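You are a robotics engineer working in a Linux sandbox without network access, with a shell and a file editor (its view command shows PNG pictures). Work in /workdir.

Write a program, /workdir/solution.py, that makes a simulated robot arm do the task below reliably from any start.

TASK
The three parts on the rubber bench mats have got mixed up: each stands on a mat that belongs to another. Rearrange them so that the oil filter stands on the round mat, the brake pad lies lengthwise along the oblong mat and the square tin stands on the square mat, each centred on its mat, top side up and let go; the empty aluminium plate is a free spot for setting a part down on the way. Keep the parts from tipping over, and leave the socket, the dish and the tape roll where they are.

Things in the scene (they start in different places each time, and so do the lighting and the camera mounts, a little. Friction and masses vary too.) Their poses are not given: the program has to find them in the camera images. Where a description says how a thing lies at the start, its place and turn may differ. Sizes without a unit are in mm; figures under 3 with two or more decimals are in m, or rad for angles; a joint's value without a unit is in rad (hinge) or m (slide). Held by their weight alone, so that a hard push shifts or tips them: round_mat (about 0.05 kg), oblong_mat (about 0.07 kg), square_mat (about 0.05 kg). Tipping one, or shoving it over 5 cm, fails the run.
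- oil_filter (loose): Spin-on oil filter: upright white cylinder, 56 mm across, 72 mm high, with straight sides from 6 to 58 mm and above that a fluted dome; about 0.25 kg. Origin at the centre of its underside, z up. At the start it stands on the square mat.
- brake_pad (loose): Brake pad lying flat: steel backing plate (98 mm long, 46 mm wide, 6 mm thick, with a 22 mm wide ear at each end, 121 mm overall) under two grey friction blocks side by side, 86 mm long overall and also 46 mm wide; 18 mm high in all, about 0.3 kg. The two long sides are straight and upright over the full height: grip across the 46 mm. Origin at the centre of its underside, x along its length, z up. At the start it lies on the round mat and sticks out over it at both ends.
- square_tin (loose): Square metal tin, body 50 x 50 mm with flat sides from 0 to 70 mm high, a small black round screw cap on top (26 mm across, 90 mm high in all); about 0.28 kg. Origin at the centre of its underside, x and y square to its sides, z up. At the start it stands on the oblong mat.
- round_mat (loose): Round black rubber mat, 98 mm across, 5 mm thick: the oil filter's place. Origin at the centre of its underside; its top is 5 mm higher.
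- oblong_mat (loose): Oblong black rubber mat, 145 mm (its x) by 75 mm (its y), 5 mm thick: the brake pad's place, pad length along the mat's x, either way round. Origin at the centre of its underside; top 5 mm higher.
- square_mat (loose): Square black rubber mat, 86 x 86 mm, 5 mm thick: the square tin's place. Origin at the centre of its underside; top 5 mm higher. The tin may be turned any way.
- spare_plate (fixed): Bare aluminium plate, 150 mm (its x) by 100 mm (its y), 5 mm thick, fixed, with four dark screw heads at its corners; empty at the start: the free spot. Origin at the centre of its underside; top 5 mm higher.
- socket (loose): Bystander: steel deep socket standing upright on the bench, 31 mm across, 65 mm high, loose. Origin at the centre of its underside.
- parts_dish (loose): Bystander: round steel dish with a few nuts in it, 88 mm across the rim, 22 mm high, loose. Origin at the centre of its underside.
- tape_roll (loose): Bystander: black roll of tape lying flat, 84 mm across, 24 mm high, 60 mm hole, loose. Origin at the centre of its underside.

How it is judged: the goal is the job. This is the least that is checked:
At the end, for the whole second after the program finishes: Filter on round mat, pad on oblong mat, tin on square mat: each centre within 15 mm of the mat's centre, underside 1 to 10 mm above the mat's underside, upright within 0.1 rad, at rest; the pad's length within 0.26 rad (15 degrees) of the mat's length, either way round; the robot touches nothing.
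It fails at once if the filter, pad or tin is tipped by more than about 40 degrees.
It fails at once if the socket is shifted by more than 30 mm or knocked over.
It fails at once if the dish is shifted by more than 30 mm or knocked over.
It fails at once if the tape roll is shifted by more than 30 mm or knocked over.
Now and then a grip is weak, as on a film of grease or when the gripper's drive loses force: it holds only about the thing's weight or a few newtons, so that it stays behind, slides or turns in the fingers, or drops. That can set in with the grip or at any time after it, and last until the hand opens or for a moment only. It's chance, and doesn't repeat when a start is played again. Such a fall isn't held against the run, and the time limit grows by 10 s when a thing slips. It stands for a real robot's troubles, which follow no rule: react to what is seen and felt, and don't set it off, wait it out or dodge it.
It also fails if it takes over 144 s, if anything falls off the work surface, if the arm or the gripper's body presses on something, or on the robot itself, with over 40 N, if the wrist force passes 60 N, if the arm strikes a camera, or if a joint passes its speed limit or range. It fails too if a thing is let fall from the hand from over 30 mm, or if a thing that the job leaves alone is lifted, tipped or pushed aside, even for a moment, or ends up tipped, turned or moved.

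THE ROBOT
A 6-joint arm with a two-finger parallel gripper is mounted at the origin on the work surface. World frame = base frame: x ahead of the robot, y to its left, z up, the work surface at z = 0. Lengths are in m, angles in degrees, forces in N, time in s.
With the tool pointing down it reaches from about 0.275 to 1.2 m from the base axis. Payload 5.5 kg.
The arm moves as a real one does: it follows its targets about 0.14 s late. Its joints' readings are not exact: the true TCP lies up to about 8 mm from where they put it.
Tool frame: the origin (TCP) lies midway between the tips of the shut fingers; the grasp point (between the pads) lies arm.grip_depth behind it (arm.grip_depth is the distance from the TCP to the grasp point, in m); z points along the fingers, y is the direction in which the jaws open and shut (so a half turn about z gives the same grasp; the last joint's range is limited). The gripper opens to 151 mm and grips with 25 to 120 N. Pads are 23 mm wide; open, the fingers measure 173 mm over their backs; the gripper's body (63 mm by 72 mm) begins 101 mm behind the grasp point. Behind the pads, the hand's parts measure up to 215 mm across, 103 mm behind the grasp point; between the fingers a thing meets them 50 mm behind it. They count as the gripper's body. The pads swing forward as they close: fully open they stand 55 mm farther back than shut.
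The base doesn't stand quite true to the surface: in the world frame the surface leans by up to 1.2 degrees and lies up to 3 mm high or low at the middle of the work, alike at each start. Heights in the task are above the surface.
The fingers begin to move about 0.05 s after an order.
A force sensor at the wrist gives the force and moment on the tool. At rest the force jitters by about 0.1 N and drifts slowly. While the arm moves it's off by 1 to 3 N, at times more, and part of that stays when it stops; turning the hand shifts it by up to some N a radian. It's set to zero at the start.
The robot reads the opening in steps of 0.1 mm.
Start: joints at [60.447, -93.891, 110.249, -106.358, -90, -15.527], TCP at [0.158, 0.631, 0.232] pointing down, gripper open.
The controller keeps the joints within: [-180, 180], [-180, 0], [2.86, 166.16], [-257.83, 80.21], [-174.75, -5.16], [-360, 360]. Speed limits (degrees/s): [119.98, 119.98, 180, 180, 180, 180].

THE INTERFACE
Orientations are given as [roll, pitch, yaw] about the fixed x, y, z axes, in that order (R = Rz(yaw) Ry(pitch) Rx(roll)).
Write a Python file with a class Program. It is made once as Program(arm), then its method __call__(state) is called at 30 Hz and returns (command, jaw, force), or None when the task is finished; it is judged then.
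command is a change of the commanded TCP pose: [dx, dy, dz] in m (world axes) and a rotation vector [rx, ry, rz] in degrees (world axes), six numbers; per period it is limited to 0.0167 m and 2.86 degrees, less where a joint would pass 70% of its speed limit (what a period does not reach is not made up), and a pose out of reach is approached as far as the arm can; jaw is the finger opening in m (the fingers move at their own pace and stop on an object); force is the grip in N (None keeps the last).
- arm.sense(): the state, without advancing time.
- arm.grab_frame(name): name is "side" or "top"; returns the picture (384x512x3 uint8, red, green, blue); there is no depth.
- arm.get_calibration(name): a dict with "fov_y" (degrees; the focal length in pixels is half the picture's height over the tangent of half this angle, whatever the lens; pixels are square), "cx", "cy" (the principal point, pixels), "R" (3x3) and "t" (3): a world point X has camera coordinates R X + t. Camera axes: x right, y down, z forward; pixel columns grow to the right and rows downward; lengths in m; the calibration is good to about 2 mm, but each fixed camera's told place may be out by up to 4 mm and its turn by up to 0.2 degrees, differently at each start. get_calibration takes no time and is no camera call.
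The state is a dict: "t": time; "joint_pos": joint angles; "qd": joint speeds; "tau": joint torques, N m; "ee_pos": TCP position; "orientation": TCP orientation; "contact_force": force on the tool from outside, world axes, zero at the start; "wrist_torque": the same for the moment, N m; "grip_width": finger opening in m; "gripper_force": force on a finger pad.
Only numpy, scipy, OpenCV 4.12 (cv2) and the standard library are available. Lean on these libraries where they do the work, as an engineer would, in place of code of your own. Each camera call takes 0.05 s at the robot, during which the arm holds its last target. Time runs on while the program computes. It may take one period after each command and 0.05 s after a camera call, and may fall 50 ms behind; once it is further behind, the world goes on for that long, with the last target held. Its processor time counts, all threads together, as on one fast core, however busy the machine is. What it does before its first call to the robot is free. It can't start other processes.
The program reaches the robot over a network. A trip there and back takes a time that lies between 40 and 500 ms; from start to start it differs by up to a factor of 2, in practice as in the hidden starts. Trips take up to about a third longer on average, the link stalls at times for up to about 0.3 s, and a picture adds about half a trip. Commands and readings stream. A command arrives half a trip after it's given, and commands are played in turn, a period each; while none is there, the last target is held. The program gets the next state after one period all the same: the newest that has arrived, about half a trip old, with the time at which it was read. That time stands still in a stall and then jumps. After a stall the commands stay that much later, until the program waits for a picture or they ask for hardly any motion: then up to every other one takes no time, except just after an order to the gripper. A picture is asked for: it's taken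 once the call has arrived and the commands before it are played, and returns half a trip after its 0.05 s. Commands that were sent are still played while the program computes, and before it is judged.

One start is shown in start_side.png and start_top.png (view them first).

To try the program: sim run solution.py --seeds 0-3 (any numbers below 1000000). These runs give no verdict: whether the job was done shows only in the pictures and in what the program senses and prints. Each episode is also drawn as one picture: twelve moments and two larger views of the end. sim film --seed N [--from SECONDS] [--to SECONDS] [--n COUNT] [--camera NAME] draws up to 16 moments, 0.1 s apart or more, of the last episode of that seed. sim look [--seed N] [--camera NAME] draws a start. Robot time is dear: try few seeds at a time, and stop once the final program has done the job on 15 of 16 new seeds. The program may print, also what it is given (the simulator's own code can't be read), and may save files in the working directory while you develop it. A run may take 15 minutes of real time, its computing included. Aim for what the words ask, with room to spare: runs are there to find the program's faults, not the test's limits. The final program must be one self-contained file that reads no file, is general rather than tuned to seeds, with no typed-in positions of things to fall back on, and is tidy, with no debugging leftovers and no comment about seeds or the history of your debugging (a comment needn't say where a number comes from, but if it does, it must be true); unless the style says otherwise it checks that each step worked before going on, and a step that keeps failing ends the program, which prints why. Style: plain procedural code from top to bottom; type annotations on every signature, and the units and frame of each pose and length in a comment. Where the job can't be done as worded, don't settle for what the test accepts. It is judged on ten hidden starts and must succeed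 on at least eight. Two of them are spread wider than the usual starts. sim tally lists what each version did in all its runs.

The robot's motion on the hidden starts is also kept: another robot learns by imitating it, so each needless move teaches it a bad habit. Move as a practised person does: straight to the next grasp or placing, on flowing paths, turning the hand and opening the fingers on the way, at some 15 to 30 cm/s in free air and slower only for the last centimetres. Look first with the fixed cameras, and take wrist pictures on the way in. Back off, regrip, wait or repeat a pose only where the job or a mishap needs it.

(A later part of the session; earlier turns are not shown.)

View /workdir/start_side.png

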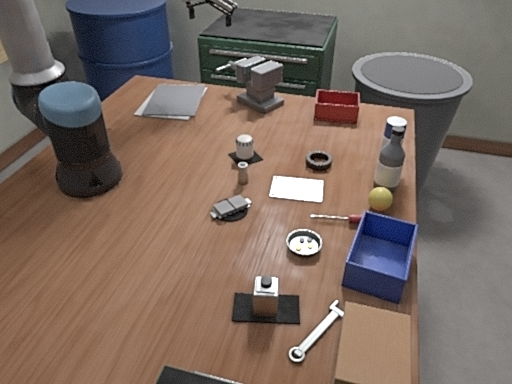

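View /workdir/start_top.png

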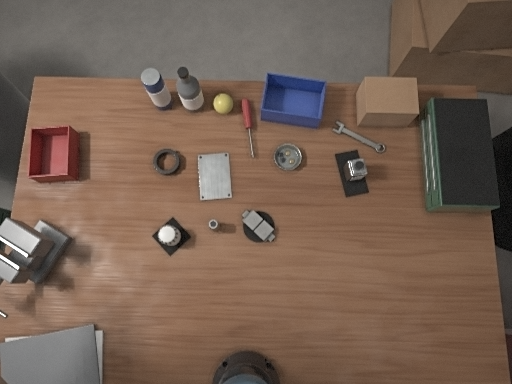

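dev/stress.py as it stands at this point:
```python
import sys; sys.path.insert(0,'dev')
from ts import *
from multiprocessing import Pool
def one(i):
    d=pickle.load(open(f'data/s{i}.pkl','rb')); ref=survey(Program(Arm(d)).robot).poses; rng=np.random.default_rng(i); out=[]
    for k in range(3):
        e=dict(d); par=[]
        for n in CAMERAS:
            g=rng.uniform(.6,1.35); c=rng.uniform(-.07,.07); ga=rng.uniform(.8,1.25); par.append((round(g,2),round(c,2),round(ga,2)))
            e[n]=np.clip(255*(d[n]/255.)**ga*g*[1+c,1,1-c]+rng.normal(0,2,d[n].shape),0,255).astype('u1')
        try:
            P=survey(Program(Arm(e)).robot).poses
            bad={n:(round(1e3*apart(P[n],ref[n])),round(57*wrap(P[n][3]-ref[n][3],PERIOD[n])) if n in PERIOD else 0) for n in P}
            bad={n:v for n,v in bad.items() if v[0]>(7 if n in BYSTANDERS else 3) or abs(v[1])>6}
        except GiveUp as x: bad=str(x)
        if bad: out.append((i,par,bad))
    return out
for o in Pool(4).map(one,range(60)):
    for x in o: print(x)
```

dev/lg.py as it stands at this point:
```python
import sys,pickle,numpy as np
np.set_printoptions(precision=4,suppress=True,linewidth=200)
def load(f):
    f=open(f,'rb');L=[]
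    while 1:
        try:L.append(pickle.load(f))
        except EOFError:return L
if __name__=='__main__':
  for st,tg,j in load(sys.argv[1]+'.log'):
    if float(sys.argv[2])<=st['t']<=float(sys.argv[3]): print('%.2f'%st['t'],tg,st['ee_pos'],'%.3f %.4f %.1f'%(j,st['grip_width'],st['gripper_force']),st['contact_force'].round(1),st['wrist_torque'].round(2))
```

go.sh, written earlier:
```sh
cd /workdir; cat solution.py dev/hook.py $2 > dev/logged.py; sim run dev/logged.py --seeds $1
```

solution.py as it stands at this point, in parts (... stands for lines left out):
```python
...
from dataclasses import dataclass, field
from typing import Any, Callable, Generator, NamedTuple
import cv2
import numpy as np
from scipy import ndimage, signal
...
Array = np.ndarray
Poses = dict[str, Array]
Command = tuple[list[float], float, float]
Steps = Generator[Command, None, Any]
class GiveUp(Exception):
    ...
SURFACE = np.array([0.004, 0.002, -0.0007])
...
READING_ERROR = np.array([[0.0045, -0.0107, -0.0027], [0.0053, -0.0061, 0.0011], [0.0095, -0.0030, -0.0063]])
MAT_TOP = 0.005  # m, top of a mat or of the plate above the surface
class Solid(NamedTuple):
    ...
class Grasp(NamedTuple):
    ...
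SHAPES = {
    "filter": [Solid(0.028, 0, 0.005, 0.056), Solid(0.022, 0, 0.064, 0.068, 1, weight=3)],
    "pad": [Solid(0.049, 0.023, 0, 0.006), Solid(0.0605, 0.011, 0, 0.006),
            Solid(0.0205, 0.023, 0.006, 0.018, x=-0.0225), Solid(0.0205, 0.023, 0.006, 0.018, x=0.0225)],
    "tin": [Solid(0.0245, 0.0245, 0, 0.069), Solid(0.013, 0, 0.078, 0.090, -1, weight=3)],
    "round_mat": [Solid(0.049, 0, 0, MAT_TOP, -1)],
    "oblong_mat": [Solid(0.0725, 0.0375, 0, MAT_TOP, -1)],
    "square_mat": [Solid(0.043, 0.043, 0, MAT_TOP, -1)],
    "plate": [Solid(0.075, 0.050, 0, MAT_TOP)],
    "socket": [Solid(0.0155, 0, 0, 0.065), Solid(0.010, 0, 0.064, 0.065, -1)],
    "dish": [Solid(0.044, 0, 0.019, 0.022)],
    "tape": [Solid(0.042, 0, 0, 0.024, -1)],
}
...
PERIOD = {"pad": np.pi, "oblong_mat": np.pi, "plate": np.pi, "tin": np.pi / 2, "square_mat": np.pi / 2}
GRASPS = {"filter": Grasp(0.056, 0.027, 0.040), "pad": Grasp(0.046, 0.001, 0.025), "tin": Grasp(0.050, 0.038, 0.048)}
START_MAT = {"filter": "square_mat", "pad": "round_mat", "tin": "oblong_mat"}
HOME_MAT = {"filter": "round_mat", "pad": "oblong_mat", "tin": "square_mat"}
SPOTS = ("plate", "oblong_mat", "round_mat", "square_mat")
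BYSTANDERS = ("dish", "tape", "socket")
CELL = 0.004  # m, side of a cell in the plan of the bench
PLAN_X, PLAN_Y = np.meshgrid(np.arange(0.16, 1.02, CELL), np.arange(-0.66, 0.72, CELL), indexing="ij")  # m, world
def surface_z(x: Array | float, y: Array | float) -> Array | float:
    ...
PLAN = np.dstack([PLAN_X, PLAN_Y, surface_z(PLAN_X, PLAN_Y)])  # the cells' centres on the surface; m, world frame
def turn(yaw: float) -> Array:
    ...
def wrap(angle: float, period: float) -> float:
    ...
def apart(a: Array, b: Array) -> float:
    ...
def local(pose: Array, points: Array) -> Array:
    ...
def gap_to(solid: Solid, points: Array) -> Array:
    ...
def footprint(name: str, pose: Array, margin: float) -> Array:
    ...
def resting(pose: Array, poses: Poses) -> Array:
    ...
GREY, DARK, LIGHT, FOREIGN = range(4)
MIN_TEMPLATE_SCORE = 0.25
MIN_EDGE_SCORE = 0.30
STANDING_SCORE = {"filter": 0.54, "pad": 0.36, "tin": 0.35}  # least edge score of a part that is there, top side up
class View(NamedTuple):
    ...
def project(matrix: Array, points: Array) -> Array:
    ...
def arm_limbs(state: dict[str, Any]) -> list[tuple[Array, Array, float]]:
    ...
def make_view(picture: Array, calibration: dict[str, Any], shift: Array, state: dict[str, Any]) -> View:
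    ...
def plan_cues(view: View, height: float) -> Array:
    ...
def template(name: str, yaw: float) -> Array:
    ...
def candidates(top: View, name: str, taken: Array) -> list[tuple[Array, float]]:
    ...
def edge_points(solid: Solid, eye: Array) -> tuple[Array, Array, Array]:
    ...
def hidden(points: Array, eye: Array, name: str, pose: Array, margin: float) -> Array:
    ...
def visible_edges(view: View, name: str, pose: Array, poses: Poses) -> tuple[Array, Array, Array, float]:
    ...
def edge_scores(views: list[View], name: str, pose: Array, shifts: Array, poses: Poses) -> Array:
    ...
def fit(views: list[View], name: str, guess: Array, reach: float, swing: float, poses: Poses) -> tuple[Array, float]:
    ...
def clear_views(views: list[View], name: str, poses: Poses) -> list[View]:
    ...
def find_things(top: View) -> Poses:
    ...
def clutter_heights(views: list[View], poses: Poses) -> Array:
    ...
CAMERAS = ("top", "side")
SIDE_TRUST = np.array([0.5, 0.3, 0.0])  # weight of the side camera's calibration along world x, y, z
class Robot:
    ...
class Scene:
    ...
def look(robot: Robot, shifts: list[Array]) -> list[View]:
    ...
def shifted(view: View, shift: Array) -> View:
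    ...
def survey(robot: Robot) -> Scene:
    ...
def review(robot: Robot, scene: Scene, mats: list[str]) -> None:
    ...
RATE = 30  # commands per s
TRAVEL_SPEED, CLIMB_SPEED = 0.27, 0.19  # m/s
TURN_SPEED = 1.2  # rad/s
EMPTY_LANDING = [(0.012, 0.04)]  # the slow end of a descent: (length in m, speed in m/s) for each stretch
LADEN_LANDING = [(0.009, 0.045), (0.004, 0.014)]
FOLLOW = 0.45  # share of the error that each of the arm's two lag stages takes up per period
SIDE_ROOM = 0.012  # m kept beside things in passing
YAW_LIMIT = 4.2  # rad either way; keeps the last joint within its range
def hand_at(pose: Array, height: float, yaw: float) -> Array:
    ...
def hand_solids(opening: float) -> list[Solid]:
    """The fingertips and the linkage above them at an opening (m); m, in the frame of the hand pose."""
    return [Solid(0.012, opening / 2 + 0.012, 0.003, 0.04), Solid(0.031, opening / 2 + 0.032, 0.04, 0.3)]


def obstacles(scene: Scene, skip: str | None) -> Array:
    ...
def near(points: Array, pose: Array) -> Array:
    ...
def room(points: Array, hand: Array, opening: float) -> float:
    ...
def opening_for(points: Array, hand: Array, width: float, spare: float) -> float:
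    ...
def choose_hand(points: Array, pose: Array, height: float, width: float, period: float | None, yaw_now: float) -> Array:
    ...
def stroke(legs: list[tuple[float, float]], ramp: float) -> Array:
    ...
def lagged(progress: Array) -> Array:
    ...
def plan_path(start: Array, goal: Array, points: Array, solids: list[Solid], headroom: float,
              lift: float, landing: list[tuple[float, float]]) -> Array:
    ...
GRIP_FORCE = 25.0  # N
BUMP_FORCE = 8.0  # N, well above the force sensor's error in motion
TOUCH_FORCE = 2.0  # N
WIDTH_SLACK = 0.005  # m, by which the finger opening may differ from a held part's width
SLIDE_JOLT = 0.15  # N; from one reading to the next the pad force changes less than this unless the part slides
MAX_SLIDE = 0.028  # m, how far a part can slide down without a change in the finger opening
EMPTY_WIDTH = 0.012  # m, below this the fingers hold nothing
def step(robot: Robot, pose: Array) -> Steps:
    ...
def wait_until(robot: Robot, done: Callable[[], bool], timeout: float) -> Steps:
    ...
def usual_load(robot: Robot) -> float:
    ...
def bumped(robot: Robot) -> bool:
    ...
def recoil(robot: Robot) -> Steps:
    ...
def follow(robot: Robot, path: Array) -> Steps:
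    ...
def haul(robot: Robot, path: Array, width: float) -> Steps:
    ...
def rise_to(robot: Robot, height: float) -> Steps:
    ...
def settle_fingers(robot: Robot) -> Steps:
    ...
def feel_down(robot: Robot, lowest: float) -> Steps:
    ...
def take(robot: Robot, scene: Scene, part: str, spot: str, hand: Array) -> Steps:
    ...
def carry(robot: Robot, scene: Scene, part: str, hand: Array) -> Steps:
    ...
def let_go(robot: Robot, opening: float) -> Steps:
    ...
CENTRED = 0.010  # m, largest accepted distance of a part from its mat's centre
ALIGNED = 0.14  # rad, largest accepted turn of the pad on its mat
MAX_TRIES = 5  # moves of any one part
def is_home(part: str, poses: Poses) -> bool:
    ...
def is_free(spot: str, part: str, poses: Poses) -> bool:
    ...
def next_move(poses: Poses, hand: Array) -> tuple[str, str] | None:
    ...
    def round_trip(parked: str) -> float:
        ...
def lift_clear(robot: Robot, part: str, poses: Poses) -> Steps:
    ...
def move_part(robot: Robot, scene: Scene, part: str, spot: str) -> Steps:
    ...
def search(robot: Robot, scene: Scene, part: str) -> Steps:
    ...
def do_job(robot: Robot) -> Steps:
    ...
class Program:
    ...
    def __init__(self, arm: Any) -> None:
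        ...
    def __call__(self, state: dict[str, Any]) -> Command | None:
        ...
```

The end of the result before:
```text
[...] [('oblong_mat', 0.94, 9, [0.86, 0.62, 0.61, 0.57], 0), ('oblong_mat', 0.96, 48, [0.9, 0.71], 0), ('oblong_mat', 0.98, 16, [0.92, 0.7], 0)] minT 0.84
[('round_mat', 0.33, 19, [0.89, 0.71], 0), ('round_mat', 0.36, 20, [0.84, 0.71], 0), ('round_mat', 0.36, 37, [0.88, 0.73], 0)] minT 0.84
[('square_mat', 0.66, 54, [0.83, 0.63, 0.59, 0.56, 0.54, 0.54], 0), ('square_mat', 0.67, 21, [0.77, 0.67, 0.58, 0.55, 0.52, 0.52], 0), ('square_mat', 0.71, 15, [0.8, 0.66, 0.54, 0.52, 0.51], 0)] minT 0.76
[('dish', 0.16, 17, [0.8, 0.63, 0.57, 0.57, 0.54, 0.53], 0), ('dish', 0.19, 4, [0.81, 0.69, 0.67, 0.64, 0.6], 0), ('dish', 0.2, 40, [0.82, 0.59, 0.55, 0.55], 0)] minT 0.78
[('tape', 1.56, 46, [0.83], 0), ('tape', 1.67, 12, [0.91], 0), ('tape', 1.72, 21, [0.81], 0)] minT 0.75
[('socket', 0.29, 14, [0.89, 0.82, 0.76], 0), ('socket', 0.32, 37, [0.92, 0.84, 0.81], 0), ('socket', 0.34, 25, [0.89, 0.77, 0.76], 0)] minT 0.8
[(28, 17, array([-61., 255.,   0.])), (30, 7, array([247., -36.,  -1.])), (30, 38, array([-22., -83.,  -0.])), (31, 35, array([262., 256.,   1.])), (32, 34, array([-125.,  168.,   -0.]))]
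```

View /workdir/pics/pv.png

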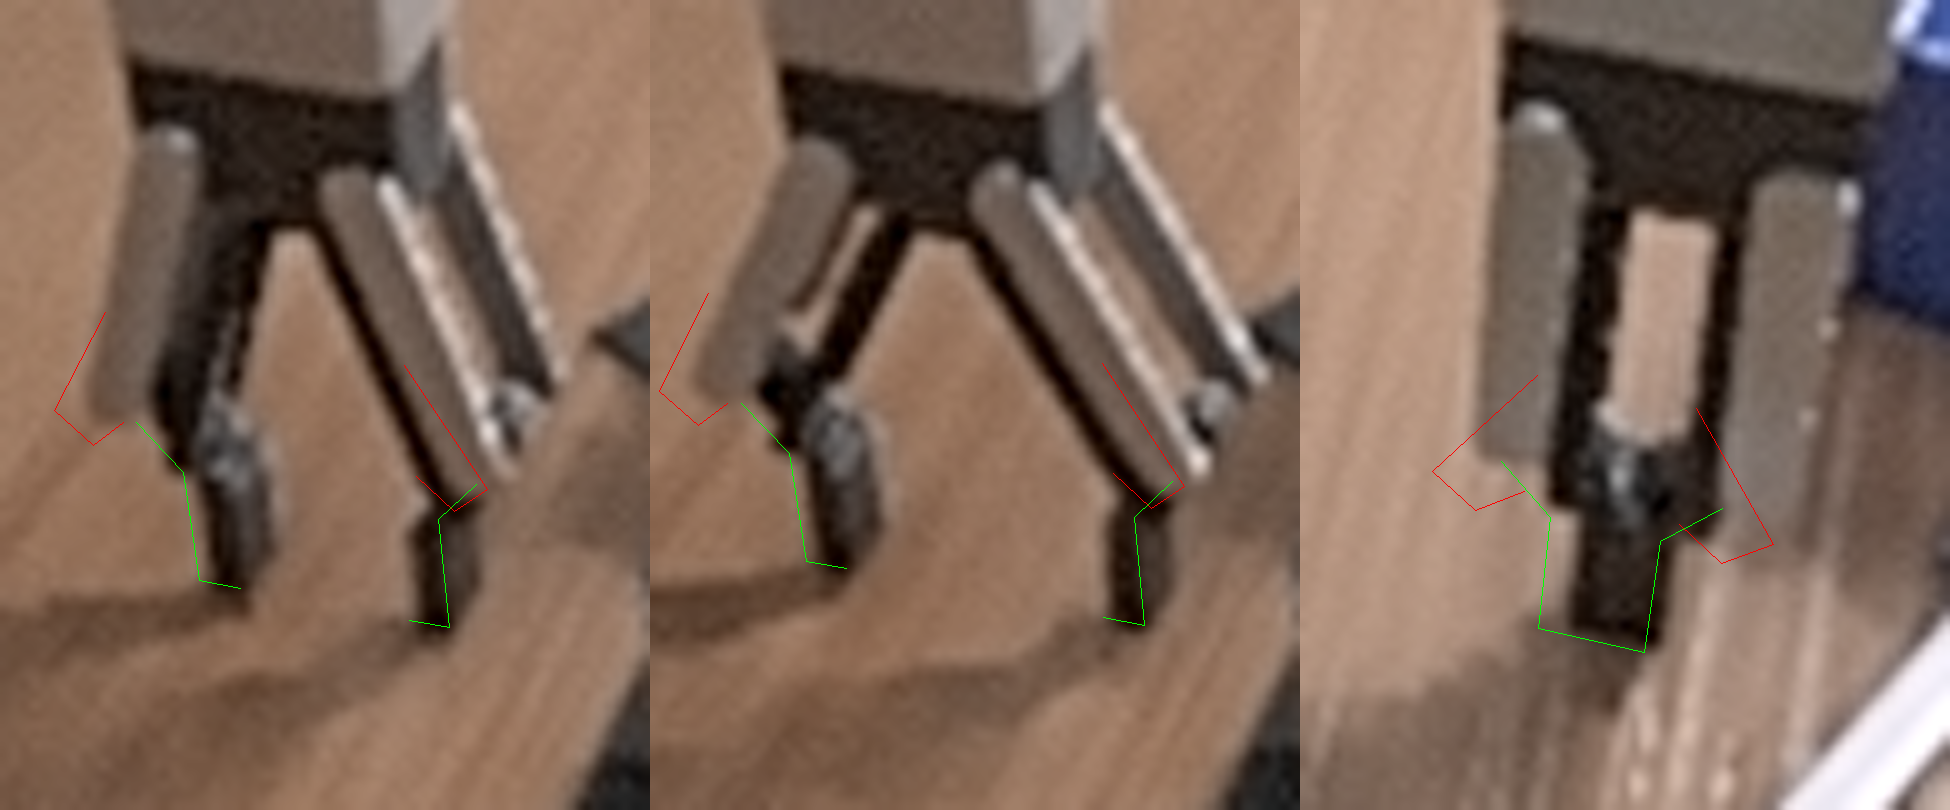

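```bash
cd /workdir; python3 - <<'E'
s=open('/workdir/solution.py').read()
def rep(a,b):
    global s
    assert a in s,a
    s=s.replace(a,b)
rep('''    return [Solid(0.012, opening / 2 + 0.012, 0.003, 0.04), Solid(0.031, opening / 2 + 0.032, 0.04, 0.3)]''','''    return [Solid(0.012, opening / 2 + 0.012, 0.003, 0.038), Solid(0.014, opening / 2 + 0.022, 0.038, 0.056),
            Solid(0.031, opening / 2 + 0.033, 0.056, 0.3)]''')
rep("The fingertips and the linkage above them","The fingertips, their brackets and the links above them")
open('/workdir/solution.py','w').write(s)
E
OPENBLAS_NUM_THREADS=1 python3 dev/stress.py | grep -v "{'tape': ([0-9]*, 0)}\|{'dish': ([0-9]\{1,2\}, 0)}"
mv data/run_* data/old; sh dev/go.sh 110-115 | cut -c1-200
cat > dev/path.py <<'E'
import sys,glob,cv2; sys.path.insert(0,'dev')
from lg import *
T=[]
for f in sorted(glob.glob('data/run_*.log'))[-6:]:
    L=load(f); t,k=np.unique([l[0]['t'] for l in L],return_index=True); P=np.array([L[i][0]['ee_pos'] for i in k])
    v=np.linalg.norm(P[2:]-P[:-2],axis=1)/(t[2:]-t[:-2]); im=np.full((260,1900,3),255,'u1')
    for y in(0,.15,.3): cv2.line(im,(0,int(250-y*700)),(1300,int(250-y*700)),(210,210,210))
    pl=lambda x,y,c:cv2.polylines(im,[np.c_[x,y].astype('i4')],False,c,1,16)
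    pl(t[1:-1]*40,250-v*700,(0,0,255)); pl(t*40,250-P[:,2]*1000,(255,0,0)); pl(t*40,250-np.array([L[i][0]['grip_width'] for i in k])*1000,(0,150,0))
    pl(1650-P[:,1]*550,250-P[:,2]*550,(0,0,0)); T.append(im)
cv2.imwrite('pics/path.png',np.vstack(T))
E
python3 dev/path.py
```

View /workdir/pics/path.png

```text
seed 110: ran (35.38 s, 1.17 s of it while the program computed)
  peaks (forces smoothed over 0.04 s; joint_speed as a share of its limit): {'wrist_N': 27.65, 'joint_speed': 0.3}
  printed:
    /workdir/data/run_1799225178120337461.pkl
    take 5.46 tin plate [0.5921 0.0279 0.044  0.9676] True 0.0493 [-2.5  0.7  4.1]
    carry 9.56 [0.4495 0.2706 0.0418 0.9676] True dz 5.4 0.0488
      review 12.52 cpu 0.08 {'tin': ([-0.4, -2.9, 2.0], ('TS', 0.55)), 'oblong_mat': ([0.3, -0.4, -0.9], ('TS', 0.72))} 
    take 13.02 pad oblong_mat [ 0.4463 -0.0956  0.0051  0.4118] True 0.0449 [-4.5  2.6  8.1]
    carry 15.28 [0.5928 0.0264 0.007  0.3268] True dz 0.2 0.0448
      review 18.25 cpu 0.09 {'pad': ([0.9, -1.6, 0.0], ('TS', 0.61)), 'round_mat': ([0.4, -0.3, 0.0], ('T', 0.68))} 
    take 18.68 filter round_mat [ 0.5318 -0.3622  0.0325  0.3268] True 0.0547 [-3.  -0.   6.2]
    carry 21.35 [ 0.4462 -0.0971  0.0311  0.3268] True dz 0.2 0.0547
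      review 24.44 cpu 0.06 {'filter': ([-0.7, -1.3, 0.0], ('TS', 0.74)), 'square_mat': ([0.0, 0.0, -0.9], ('TS', 0.71))} 
    take 24.86 tin square_mat [0.4491 0.2677 0.0418 1.0026] True 0.0493 [-0.4 -0.1  2.9]
    carry 25.65 [ 0.5317 -0.3616  0.0435  1.0026] False dz 69.8 0.0
    the tin slipped out of the fingers
      review 26.25 cpu 0.03 {'tin': ([1.7, -0.7, -8.9], ('S', 0.5))} 
    take 28.49 tin square_mat [0.4509 0.267  0.0419 0.8476] True 0.0528 [-1.4 -0.4  5.7]
    carry 32.48 [ 0.5317 -0.3616  0.0435  0.8476] True dz 0.9 0.0527
      review 33.69 cpu 0.05 {'tin': ([0.3, 2.4, 8.6], ('S', 0.52))} 
    done; seen off centre by: filter 1 mm, pad 2 mm, tin 2 mm
seed 111: ran (32.31 s, 1.07 s of it while the program computed)
  peaks (forces smoothed over 0.04 s; joint_speed as a share of its limit): {'wrist_N': 26.48, 'joint_speed': 0.29}
  printed:
    /workdir/data/run_1799225178214015548.pkl
    take 5.45 pad plate [ 0.5579 -0.0533  0.0066  1.5058] True 0.0449 [-4.7  0.9  8. ]
    carry 8.62 [0.5465 0.3544 0.0061 1.0972] True dz 0.3 0.0449
      review 11.25 cpu 0.08 {'pad': ([7.1, -3.3, 2.0], ('TS', 0.45)), 'round_mat': ([-0.3, 0.0, 0.0], ('TS', 0.72))} 
    take 11.69 filter round_mat [0.519  0.0702 0.0319 1.0972] True 0.0547 [-5.4  1.1  9.7]
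    carry 13.76 [ 0.5556 -0.0527  0.0325  1.0972] True dz 0.2 0.0547
      review 16.19 cpu 0.06 {'filter': ([4.6, -1.1, 0.0], ('TS', 0.75)), 'square_mat': ([-0.7, -0.3, 0.9], ('TS', 0.72))} 
    take 16.71 tin square_mat [ 0.4594 -0.217   0.0424  0.6504] True 0.0494 [-4.   5.1  9.1]
    carry 17.54 [0.5174 0.0719 0.0429 0.6504] False dz 71.5 0.0
    the tin slipped out of the fingers
      review 18.11 cpu 0.04 {'tin': ([4.0, -4.0, 0.9], ('S', 0.61))} 
    take 20.23 tin square_mat [ 0.4635 -0.221   0.0424  0.6654] True 0.0493 [-3.8  3.7  7.5]
    carry 23.02 [0.5174 0.0719 0.0429 0.6654] True dz -0.0 0.0493
      review 25.70 cpu 0.08 {'tin': ([4.1, -5.6, -2.6], ('TS', 0.62)), 'oblong_mat': ([0.3, 0.0, 0.0], ('TS', 0.72))} 
    take 26.12 pad oblong_mat [0.5537 0.3511 0.0062 1.1322] True 0.0448 [-0.4 -0.3  3.7]
    carry 29.78 [ 0.4606 -0.2129  0.0054  0.7504] True dz 0.4 0.0448
      review 30.72 cpu 0.05 {'pad': ([6.0, -0.3, 0.0], ('S', 0.57))} 
    done; seen off centre by: filter 4 mm, pad 6 mm, tin 7 mm
seed 112: ran (30.62 s, 1.16 s of it while the program computed)
  peaks (forces smoothed over 0.04 s; joint_speed as a share of its limit): {'wrist_N': 34.51, 'joint_speed': 0.29}
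  printed:
    /workdir/data/run_1799225178119163020.pkl
    take 4.08 filter plate [0.4105 0.3854 0.0302 1.326 ] True 0.0551 [-5.6 -1.5 10. ]
    carry 8.42 [ 0.5886 -0.3408  0.0332  1.326 ] True dz 0.6 0.0549
      review 11.18 cpu 0.04 {'filter': ([3.0, 3.4, 0.0], ('TS', 0.57)), 'square_mat': ([-0.4, 0.3, -1.1], ('T', 0.69))} 
    take 11.54 tin square_mat [ 0.4737 -0.0898  0.0425  1.344 ] True 0.05 [-5.2  1.6  9.7]
    carry 14.87 [0.4074 0.3813 0.0412 1.344 ] True dz 0.4 0.0498
      review 18.07 cpu 0.08 {'tin': ([1.3, -1.6, 0.9], ('TS', 0.51)), 'oblong_mat': ([-0.3, -0.4, 0.0], ('S', 0.73))} 
    take 18.67 pad oblong_mat [0.6145 0.0667 0.0072 0.9704] True 0.0449 [-2.6  1.   5.7]
    carry 21.40 [ 0.4744 -0.0899  0.0055 -0.3768] True dz 0.5 0.0448
      review 23.97 cpu 0.06 {'pad': ([0.0, 1.3, -1.1], ('T', 0.7)), 'round_mat': ([0.7, -0.7, 0.0], ('TS', 0.67))} 
    take 24.37 filter round_mat [ 0.5916 -0.3374  0.0333 -0.3768] True 0.0545 [-0.1 -0.6  3.9]
    carry 27.97 [ 0.6144  0.0633  0.0332 -0.3768] True dz 4.2 0.0543
      review 29.04 cpu 0.03 {'filter': ([2.0, 3.6, 0.0], ('S', 0.71))} 
    done; seen off centre by: filter 3 mm, pad 1 mm, tin 1 mm
seed 113: ran (31.09 s, 1.01 s of it while the program computed)
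  peaks (forces smoothed over 0.04 s; joint_speed as a share of its limit): {'wrist_N': 24.15, 'joint_speed': 0.4}
  printed:
    /workdir/data/run_1799225178127776536.pkl
    take 4.01 pad plate [0.3592 0.2994 0.0036 2.0944] True 0.045 [-6.9 -2.6 11.8]
    carry 6.77 [0.6698 0.251  0.0078 3.3684] True dz 0.3 0.0449
      review 9.89 cpu 0.06 {'pad': ([2.0, -3.7, 1.1], ('TS', 0.42)), 'round_mat': ([-0.7, 1.0, 0.0], ('T', 0.69))} 
    take 10.31 filter round_mat [ 0.5004 -0.1441  0.0319  3.3684] True 0.0552 [-5.7  2.4 10.5]
    carry 13.84 [0.3566 0.2961 0.0296 3.3684] True dz 0.4 0.0551
      review 18.24 cpu 0.03 {'filter': ([-0.4, -1.3, 0.0], ('T', 0.8)), 'square_mat': ([-0.4, 0.3, -1.1], ('T', 0.67))} 
    take 18.62 tin square_mat [ 0.5904 -0.37    0.0443  3.278 ] True 0.0494 [-1.1 -1.4  2.1]
    carry 21.12 [ 0.5047 -0.1481  0.043   3.278 ] True dz 0.1 0.0494
      review 24.29 cpu 0.08 {'tin': ([-0.4, -2.0, -0.9], ('TS', 0.6)), 'oblong_mat': ([0.0, 0.0, 0.0], ('TS', 0.7))} 
    take 24.71 pad oblong_mat [0.6719 0.2473 0.0079 3.3884] True 0.0448 [-2.  -0.5  3.9]
    carry 28.38 [ 0.5913 -0.3712  0.0073  2.618 ] True dz 0.7 0.0448
      review 29.31 cpu 0.05 {'pad': ([2.7, 2.7, -0.9], ('S', 0.58))} 
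    done; seen off centre by: filter 2 mm, pad 3 mm, tin 2 mm
seed 114: ran (31.22 s, 1.11 s of it while the program computed)
  peaks (forces smoothed over 0.04 s; joint_speed as a share of its limit): {'wrist_N': 35.82, 'joint_speed': 0.4}
  printed:
    /workdir/data/run_1799225208880735272.pkl
    take 5.21 pad plate [0.6046 0.0508 0.0071 2.7998] True 0.045 [-4.7  4.1 10.6]
    carry 5.97 [ 0.4936 -0.3172  0.0059  3.907 ] False dz 57.9 0.0
    the pad slipped out of the fingers
      review 6.44 cpu 0.04 {'pad': ([0.0, 0.6, -0.9], ('S', 0.57))} 
    take 8.32 pad plate [0.6046 0.0514 0.0071 2.7848] True 0.045 [-5.2 -1.   8.2]
    carry 11.27 [ 0.4936 -0.3172  0.0059  3.907 ] True dz 0.8 0.0449
      review 13.37 cpu 0.04 {'pad': ([-1.4, -5.3, -1.1], ('S', 0.43)), 'round_mat': ([0.3, -1.3, 0.0], ('T', 0.64))} 
    take 13.74 filter round_mat [ 0.5752 -0.1896  0.0329  3.907 ] True 0.0547 [-3.7  3.2  5.9]
    carry 16.22 [0.6042 0.0521 0.0331 3.907 ] True dz 0.4 0.0547
      review 18.75 cpu 0.05 {'filter': ([2.0, -1.0, 0.0], ('TS', 0.74)), 'square_mat': ([-0.4, -0.3, 0.0], ('TS', 0.67))} 
    take 19.24 tin square_mat [0.4352 0.1664 0.0417 3.5916] True 0.0493 [-5.7  6.   9.4]
    carry 22.18 [ 0.5732 -0.1893  0.0439  3.5916] True dz 0.6 0.0493
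      review 24.31 cpu 0.08 {'tin': ([1.6, -3.3, 0.9], ('TS', 0.6)), 'oblong_mat': ([0.0, -0.6, -0.9], ('TS', 0.71))} 
    take 24.74 pad oblong_mat [ 0.4923 -0.3225  0.0059  3.887 ] True 0.0449 [-1.4  0.9  3.8]
    carry 28.55 [0.4351 0.1699 0.0047 3.1616] True dz 0.2 0.0449
      review 29.54 cpu 0.05 {'pad': ([2.7, -1.5, -1.1], ('S', 0.5))} 
    done; seen off centre by: filter 2 mm, pad 4 mm, tin 4 mm
seed 115: ran (30.6 s, 1.12 s of it while the program computed)
  peaks (forces smoothed over 0.04 s; joint_speed as a share of its limit): {'wrist_N': 27.94, 'joint_speed': 0.51}
  printed:
    /workdir/data/run_1799225211689768901.pkl
    take 5.62 tin plate [ 0.5413 -0.0108  0.0433  1.1208] True 0.0493 [-7.4  2.7  9.6]
    carry 8.75 [0.5102 0.4    0.0426 1.1208] True dz 0.1 0.0493
      review 11.25 cpu 0.04 {'tin': ([2.7, -0.4, -3.7], ('T', 0.54)), 'oblong_mat': ([0.0, -1.0, 0.0], ('S', 0.7))} 
    take 11.62 pad oblong_mat [0.6135 0.1931 0.0071 2.1594] True 0.0449 [-5.3 -2.6  8.6]
    carry 13.96 [ 0.5413 -0.0075  0.0063  3.0066] True dz 0.3 0.0449
      review 16.59 cpu 0.08 {'pad': ([-0.4, -1.4, 0.0], ('TS', 0.57)), 'round_mat': ([-0.3, 0.0, 0.0], ('TS', 0.69))} 
    take 17.07 filter round_mat [ 0.4893 -0.3026  0.0319  3.0066] True 0.0548 [-1.8  0.9  7.1]
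    carry 20.57 [0.6149 0.1901 0.0331 3.0066] True dz 0.3 0.0547
      review 23.24 cpu 0.05 {'filter': ([1.6, -1.0, 0.0], ('TS', 0.72)), 'square_mat': ([-0.3, 0.0, 0.9], ('TS', 0.69))} 
    take 23.74 tin square_mat [0.5129 0.3996 0.0426 2.6266] True 0.0497 [-0.1 -0.3  5.4]
    carry 27.88 [ 0.4899 -0.3015  0.0429  2.6266] True dz 0.6 0.0497
      review 29.01 cpu 0.04 {'tin': ([-0.3, -0.9, 3.2], ('S', 0.57))} 
    done; seen off centre by: filter 2 mm, pad 3 mm, tin 1 mm
seed 110 drawn, picture: /workdir/pics/film_87_110.png
seed 111 drawn, picture: /workdir/pics/film_87_111.png
seed 112 drawn, picture: /workdir/pics/film_87_112.png
seed 113 drawn, picture: /workdir/pics/film_87_113.png
seed 114 drawn, picture: /workdir/pics/film_87_114.png
seed 115 drawn, picture: /workdir/pics/film_87_115.png
6 run
```

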